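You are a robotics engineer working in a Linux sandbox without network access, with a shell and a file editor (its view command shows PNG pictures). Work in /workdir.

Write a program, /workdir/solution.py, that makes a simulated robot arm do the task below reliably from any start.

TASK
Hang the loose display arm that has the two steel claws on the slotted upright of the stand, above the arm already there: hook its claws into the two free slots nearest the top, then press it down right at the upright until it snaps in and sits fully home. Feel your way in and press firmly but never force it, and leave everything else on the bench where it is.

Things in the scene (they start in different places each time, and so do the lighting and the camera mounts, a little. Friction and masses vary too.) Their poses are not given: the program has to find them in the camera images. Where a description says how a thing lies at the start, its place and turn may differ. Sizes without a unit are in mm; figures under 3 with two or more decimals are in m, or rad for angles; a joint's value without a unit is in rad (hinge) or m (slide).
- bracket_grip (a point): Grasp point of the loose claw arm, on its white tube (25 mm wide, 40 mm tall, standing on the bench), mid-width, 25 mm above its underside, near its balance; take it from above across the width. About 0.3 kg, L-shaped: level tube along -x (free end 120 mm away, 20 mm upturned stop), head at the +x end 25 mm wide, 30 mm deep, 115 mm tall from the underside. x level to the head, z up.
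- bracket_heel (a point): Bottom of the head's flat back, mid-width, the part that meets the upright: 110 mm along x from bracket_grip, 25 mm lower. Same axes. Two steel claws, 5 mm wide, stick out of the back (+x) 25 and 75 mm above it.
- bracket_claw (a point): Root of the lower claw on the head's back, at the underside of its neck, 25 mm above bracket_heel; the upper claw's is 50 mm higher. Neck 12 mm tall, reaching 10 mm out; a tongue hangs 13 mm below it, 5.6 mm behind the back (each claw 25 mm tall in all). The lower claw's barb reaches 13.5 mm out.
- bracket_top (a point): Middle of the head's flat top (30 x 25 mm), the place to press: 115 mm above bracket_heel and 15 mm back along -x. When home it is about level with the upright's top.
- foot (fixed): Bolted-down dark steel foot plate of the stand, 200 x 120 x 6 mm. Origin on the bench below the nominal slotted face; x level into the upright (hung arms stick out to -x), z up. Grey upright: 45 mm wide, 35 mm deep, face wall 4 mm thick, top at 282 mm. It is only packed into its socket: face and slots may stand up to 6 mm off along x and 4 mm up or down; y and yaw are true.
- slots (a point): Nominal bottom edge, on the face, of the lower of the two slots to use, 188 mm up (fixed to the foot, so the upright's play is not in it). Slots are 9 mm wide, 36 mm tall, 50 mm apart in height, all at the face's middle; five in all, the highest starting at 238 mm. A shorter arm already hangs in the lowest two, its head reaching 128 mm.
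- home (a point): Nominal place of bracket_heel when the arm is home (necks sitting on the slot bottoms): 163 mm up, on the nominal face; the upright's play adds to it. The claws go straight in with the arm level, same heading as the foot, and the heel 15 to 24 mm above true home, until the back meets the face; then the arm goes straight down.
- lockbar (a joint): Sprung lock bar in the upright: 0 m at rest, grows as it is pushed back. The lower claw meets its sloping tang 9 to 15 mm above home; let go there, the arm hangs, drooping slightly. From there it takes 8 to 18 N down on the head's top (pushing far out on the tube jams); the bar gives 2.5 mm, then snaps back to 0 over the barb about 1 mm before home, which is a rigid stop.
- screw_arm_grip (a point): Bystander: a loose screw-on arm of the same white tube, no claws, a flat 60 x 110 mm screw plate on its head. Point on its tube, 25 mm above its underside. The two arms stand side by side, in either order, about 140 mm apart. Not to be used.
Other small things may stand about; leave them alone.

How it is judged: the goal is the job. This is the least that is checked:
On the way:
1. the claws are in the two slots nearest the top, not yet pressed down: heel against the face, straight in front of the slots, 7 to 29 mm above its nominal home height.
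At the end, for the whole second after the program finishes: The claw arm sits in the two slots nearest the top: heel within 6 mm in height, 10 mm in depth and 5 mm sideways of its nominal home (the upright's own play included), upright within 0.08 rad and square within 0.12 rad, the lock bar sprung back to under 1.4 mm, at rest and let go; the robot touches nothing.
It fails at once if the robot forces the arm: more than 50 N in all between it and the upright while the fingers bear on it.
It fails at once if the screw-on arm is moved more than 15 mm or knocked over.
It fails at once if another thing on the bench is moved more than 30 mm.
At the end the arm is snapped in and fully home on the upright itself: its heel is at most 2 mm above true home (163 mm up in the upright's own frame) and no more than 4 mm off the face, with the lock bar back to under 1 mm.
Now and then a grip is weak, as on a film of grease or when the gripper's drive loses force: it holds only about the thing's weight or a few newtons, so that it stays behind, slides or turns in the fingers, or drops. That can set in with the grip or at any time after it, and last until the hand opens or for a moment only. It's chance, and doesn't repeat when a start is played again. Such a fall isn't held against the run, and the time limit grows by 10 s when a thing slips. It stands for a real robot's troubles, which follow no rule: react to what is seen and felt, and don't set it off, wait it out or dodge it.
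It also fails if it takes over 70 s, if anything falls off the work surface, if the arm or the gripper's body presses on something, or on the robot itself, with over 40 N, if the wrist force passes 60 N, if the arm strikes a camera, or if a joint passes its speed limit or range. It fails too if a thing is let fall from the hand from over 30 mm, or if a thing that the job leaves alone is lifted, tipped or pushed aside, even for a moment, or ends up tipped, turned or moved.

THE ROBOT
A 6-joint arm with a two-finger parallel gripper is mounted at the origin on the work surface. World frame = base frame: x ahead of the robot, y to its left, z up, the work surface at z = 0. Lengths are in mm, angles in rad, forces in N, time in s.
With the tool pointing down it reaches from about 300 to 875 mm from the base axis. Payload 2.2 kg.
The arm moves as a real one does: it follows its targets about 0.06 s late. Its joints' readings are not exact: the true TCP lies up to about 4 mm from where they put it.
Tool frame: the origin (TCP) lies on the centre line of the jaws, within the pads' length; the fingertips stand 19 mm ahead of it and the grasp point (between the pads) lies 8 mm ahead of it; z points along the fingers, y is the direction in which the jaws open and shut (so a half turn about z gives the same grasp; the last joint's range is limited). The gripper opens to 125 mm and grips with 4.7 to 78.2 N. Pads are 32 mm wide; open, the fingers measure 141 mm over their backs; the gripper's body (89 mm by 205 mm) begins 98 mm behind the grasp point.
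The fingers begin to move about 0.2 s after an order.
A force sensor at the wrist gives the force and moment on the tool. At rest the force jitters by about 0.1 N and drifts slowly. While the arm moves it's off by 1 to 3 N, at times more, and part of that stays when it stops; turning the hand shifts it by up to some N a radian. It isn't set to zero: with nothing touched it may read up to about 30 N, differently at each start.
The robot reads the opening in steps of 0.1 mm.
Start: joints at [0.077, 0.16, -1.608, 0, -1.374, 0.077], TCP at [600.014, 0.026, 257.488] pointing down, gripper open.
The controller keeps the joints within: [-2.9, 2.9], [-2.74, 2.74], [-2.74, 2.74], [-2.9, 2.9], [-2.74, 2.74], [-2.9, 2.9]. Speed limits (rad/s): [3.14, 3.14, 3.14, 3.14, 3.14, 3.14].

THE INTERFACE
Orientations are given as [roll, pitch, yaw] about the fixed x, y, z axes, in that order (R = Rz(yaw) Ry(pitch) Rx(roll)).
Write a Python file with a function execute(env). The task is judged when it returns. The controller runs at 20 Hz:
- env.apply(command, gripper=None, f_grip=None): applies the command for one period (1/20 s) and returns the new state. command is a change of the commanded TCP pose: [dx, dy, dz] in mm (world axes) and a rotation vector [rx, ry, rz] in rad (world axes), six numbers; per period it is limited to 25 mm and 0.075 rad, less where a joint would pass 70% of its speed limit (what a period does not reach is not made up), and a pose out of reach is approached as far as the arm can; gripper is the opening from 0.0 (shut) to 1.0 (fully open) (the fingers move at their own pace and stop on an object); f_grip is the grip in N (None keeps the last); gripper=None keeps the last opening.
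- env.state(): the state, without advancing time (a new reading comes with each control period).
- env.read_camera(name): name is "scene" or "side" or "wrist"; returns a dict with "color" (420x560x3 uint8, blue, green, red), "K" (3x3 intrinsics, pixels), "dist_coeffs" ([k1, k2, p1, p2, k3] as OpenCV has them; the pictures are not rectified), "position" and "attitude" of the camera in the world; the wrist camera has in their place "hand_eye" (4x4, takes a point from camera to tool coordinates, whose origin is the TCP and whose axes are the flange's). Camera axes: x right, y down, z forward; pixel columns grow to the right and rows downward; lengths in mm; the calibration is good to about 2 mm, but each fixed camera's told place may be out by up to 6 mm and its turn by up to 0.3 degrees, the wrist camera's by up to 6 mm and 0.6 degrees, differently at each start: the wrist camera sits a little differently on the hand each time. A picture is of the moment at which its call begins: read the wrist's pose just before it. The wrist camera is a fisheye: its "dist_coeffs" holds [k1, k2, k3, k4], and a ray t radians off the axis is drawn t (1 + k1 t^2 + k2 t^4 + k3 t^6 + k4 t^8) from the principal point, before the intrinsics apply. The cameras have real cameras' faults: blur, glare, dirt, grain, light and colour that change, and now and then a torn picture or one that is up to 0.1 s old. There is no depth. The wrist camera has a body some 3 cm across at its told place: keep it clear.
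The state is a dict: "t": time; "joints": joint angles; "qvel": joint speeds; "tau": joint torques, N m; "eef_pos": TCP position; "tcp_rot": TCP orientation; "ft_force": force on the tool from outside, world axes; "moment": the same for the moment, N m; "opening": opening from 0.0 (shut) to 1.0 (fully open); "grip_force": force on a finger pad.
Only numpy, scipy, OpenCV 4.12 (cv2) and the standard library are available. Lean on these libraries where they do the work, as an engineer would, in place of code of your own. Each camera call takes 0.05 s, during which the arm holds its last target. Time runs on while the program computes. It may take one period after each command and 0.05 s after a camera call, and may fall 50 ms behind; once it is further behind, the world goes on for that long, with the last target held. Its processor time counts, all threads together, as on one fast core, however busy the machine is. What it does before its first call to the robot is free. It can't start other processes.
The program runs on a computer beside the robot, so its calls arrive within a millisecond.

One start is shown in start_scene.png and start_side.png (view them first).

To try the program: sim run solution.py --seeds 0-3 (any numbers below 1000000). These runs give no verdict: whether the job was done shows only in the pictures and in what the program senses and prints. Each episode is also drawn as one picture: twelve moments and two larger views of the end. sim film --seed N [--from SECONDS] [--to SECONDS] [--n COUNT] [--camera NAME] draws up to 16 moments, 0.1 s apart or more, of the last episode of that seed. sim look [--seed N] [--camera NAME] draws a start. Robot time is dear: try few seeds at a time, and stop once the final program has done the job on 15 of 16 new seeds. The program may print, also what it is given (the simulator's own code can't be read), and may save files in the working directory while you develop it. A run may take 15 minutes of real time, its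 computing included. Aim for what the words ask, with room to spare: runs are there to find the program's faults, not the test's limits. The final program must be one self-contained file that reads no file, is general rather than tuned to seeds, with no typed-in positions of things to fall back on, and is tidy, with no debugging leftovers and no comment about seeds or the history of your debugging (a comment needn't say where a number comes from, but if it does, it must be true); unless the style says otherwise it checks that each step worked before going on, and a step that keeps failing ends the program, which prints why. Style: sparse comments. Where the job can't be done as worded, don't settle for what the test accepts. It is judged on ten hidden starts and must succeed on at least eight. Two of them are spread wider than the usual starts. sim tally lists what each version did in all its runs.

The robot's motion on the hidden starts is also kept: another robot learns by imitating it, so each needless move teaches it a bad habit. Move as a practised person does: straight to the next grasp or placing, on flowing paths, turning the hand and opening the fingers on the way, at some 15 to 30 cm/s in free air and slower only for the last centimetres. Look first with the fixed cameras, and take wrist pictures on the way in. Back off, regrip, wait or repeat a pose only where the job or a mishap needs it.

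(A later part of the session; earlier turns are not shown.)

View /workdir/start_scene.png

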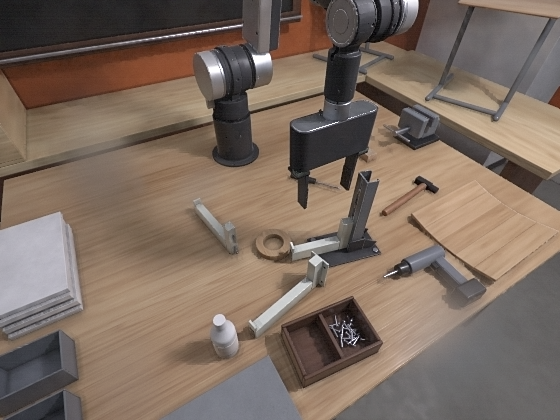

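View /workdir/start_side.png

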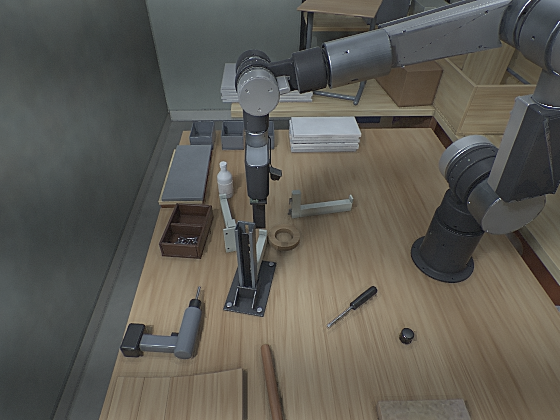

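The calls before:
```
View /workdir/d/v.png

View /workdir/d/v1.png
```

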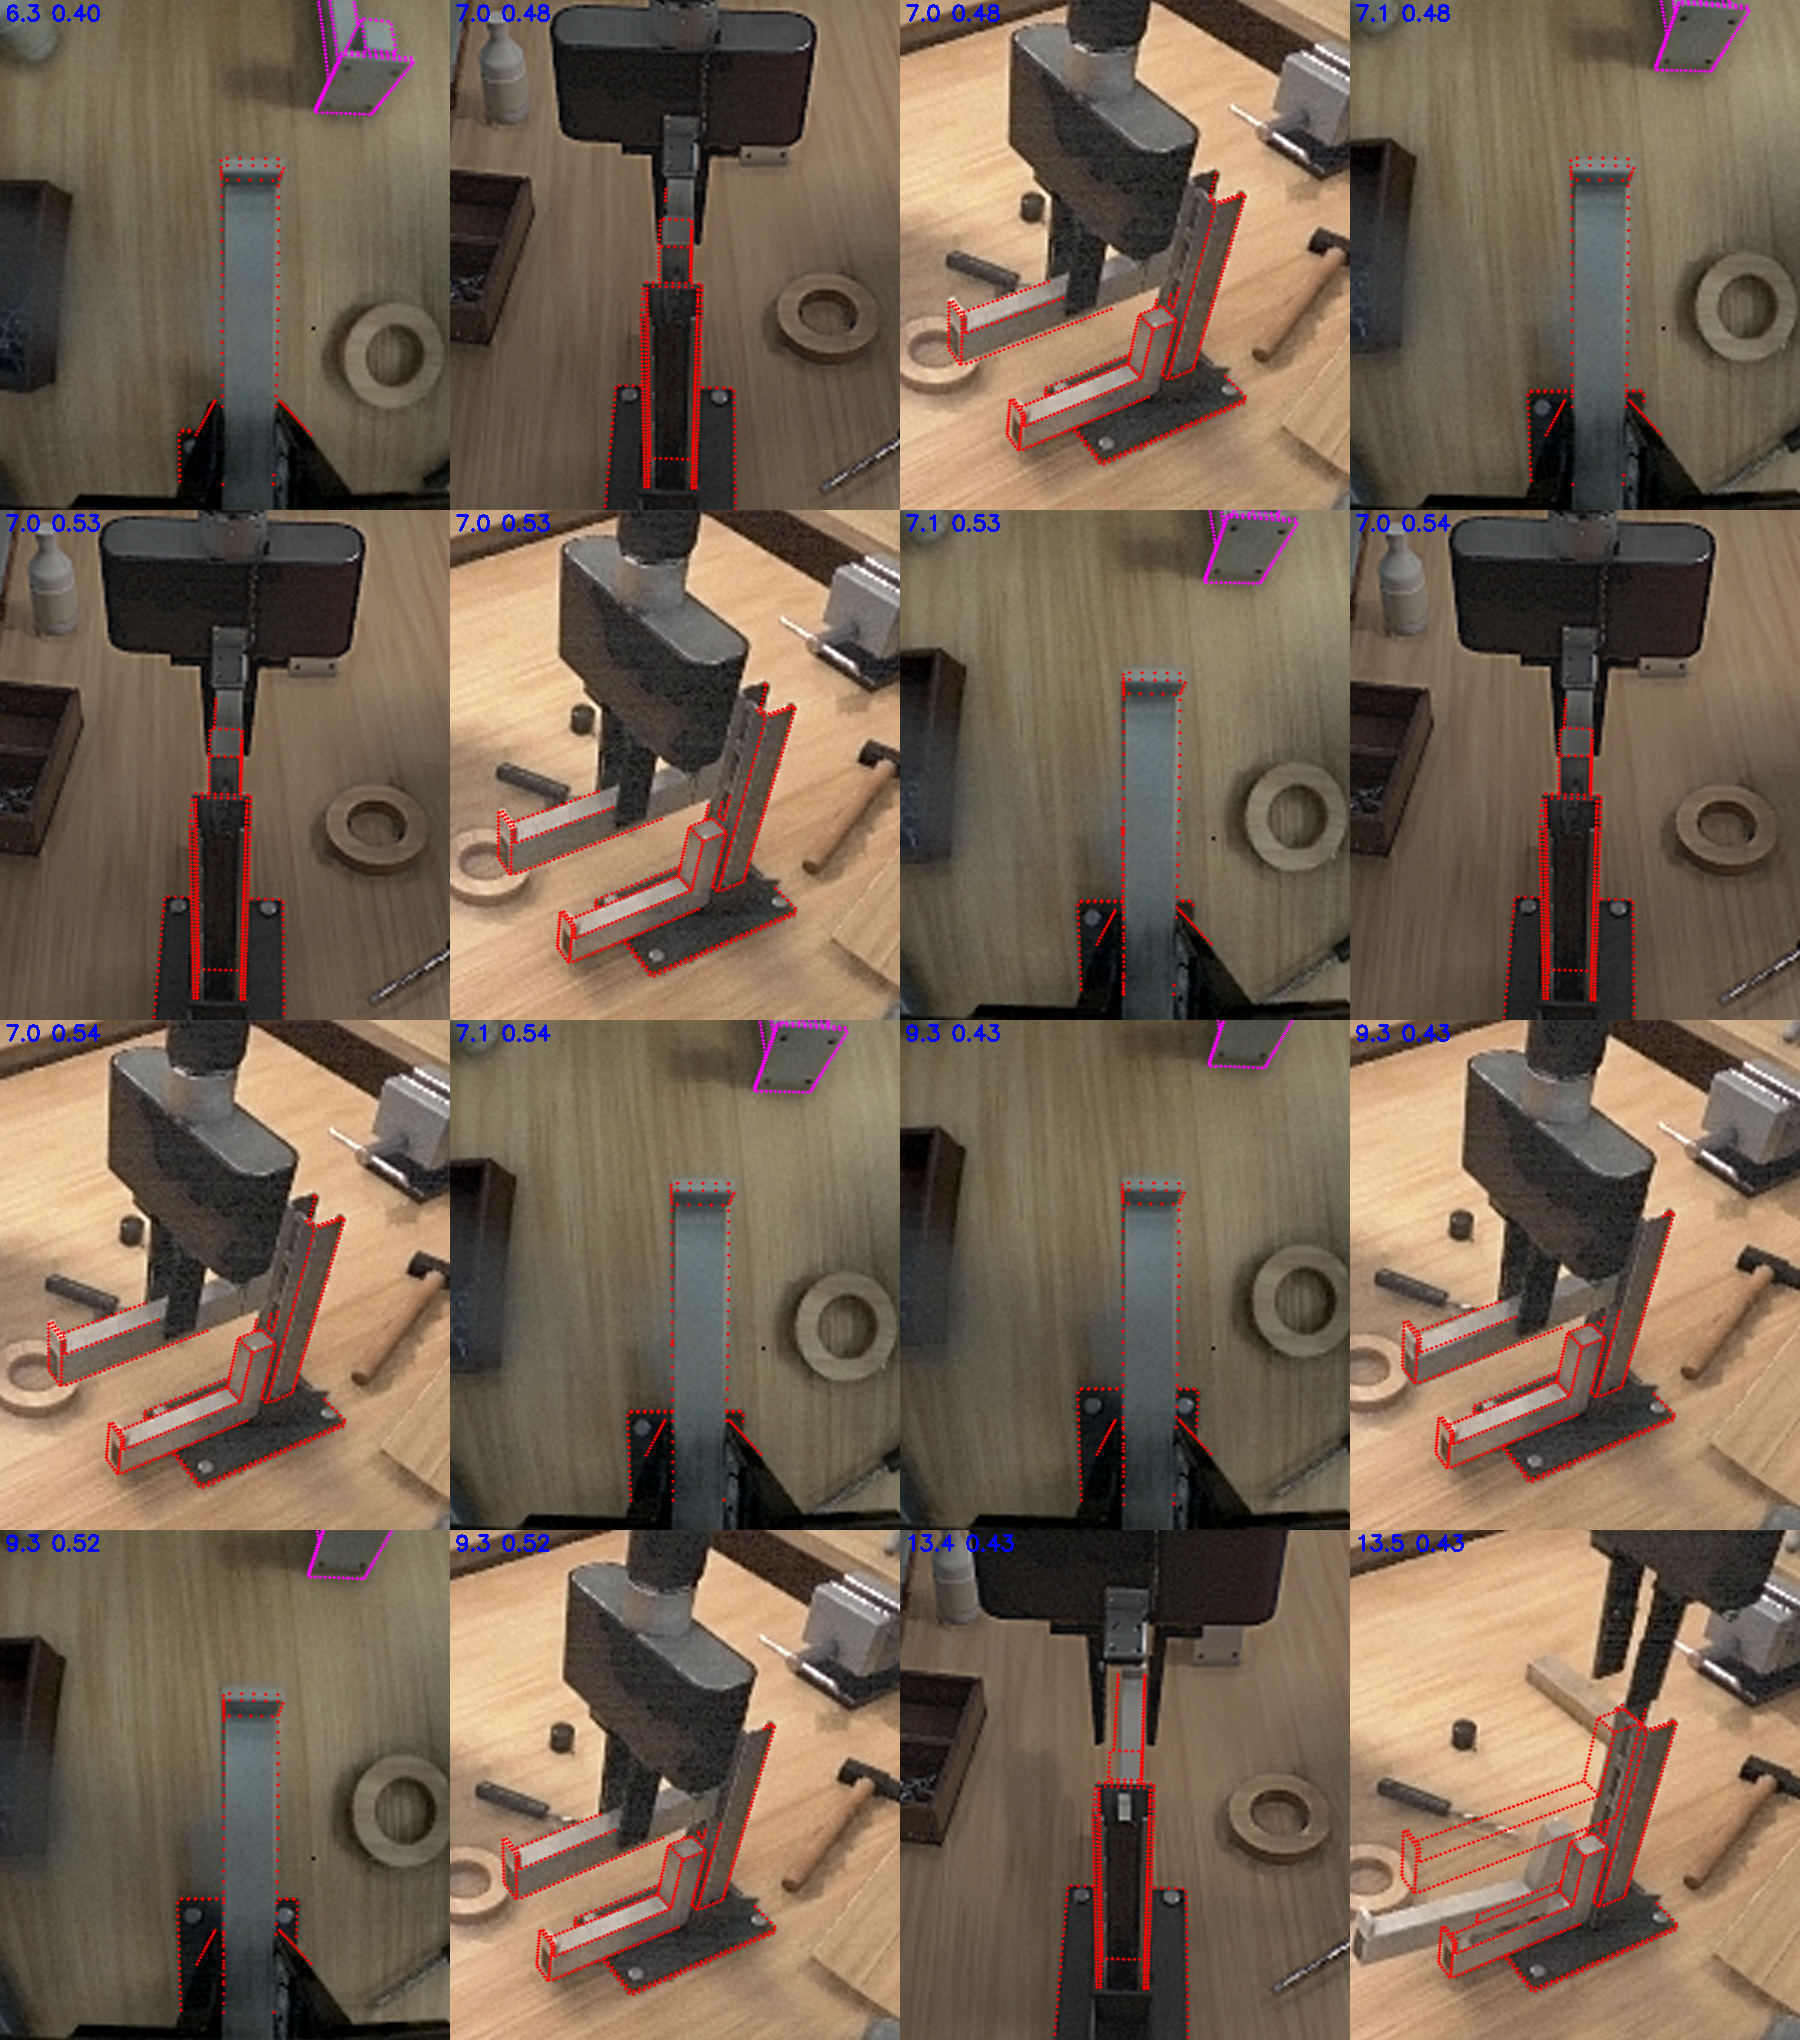

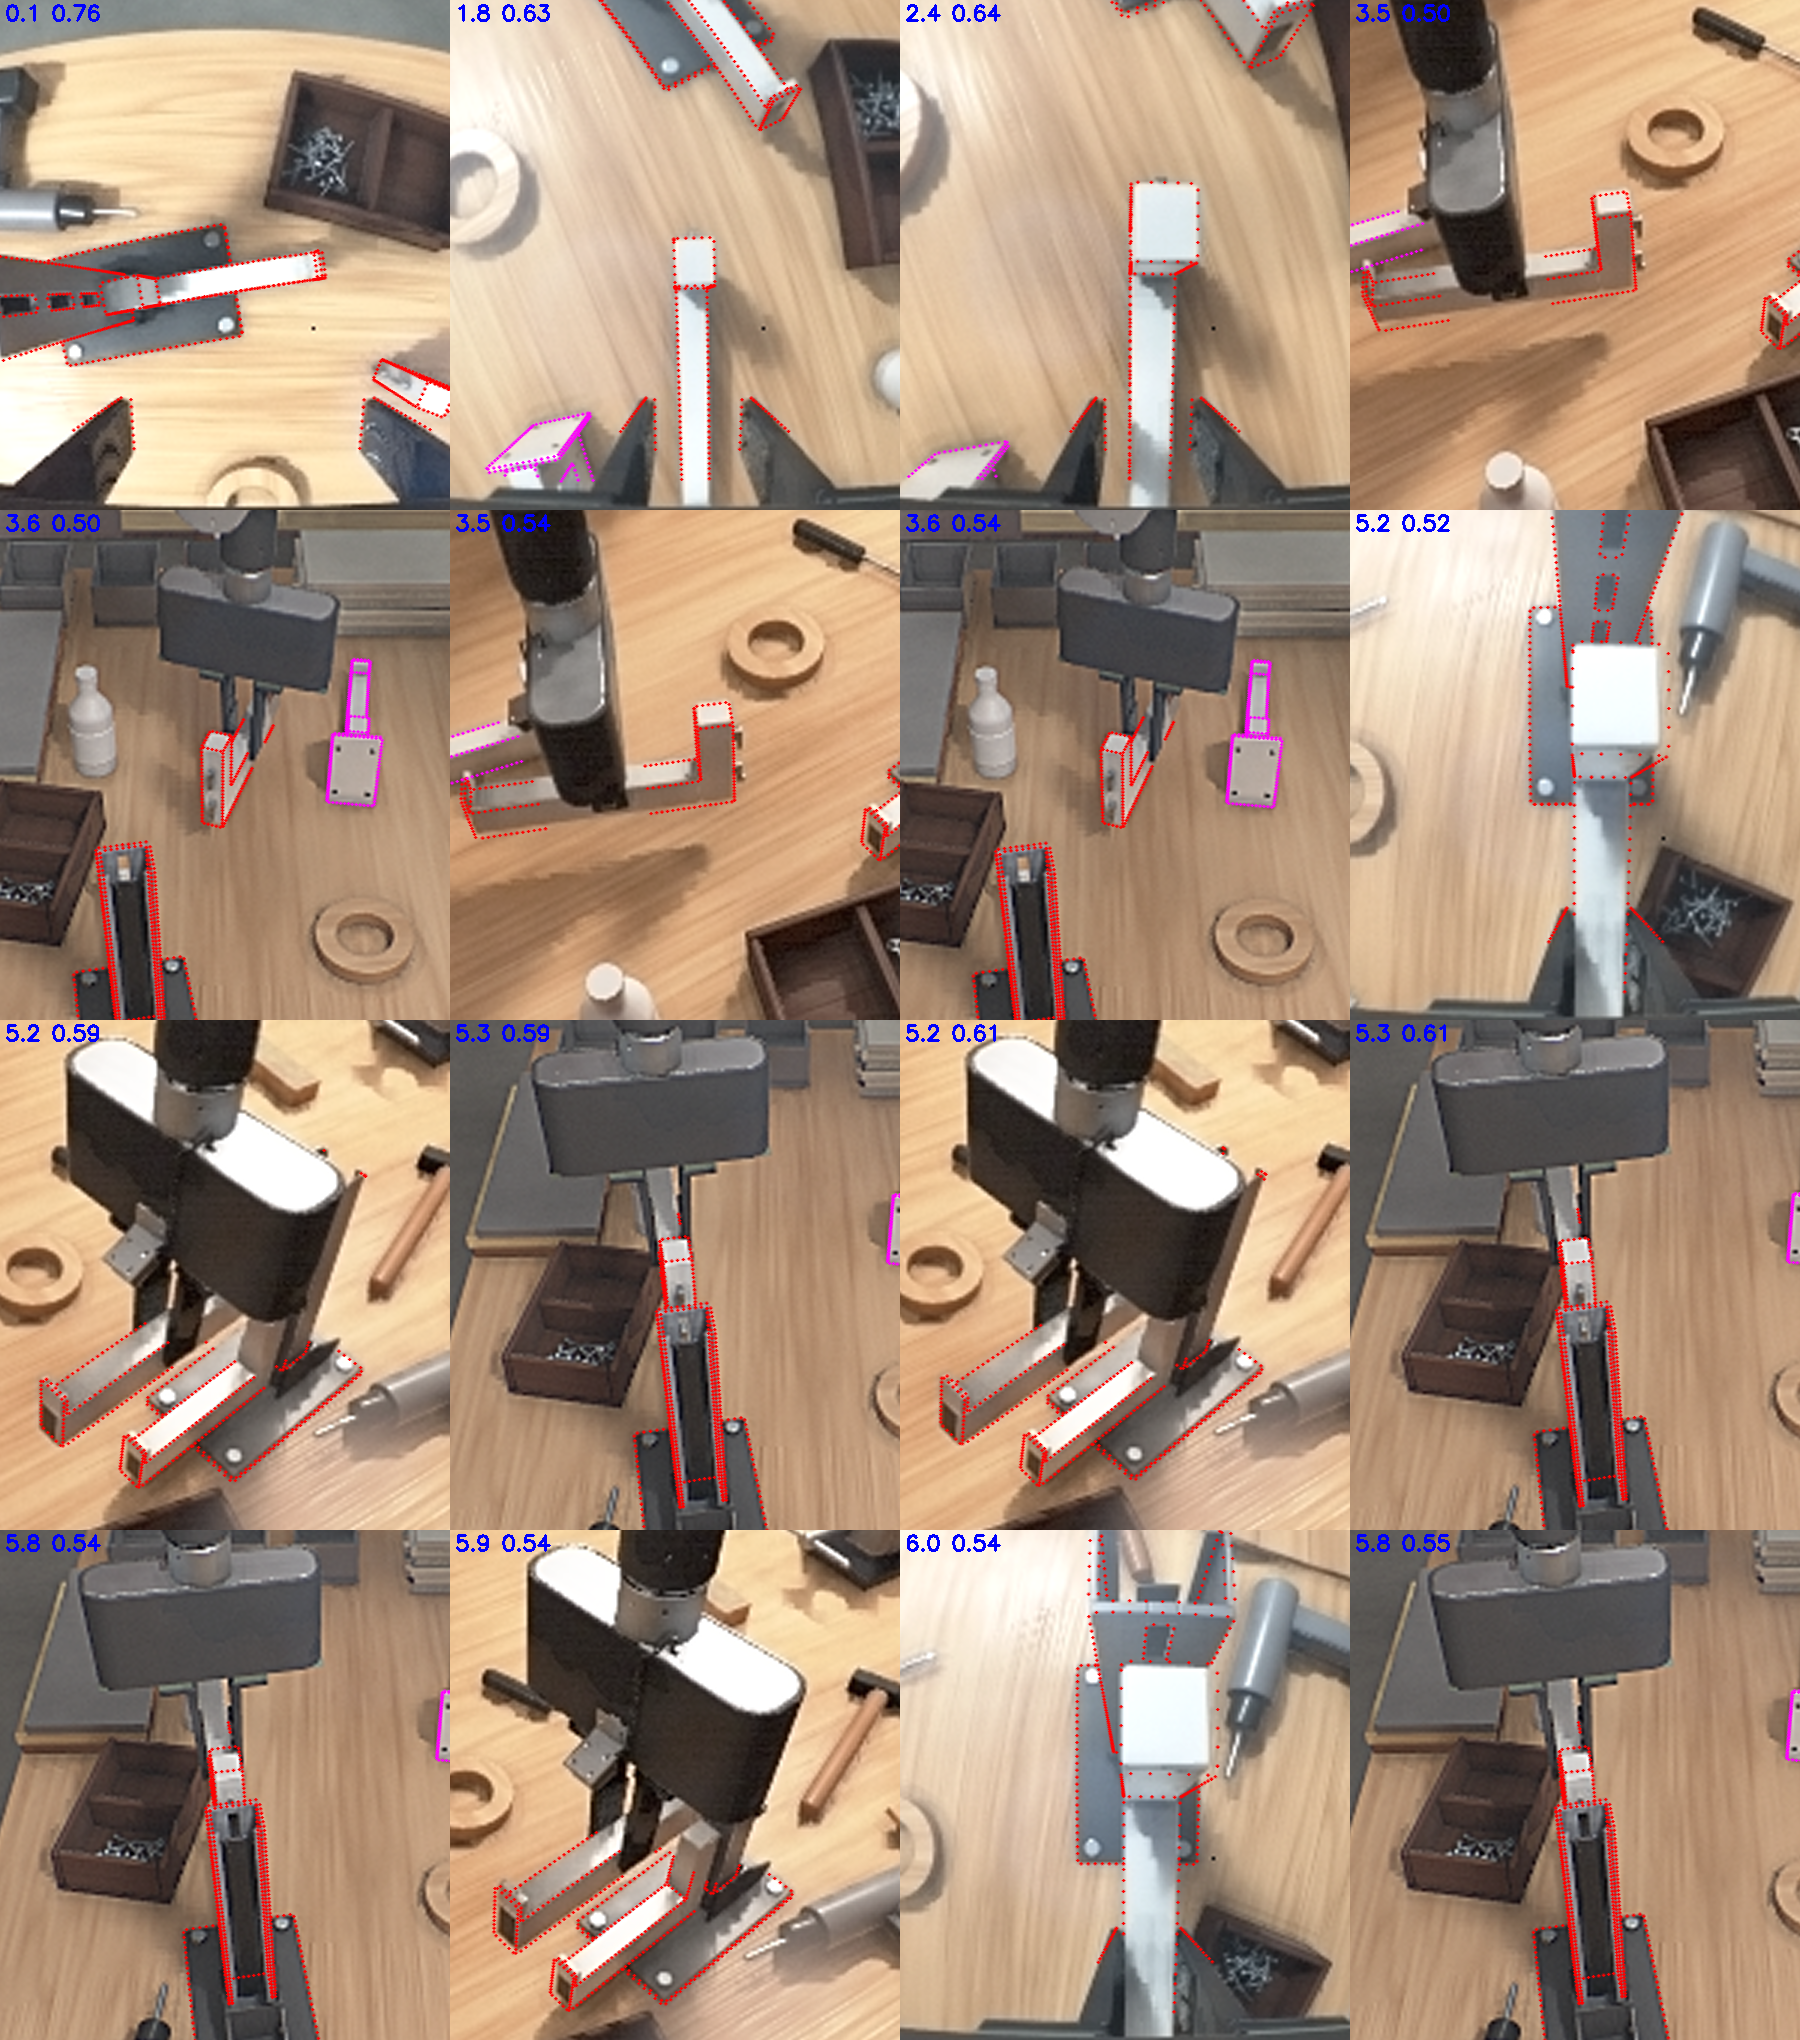

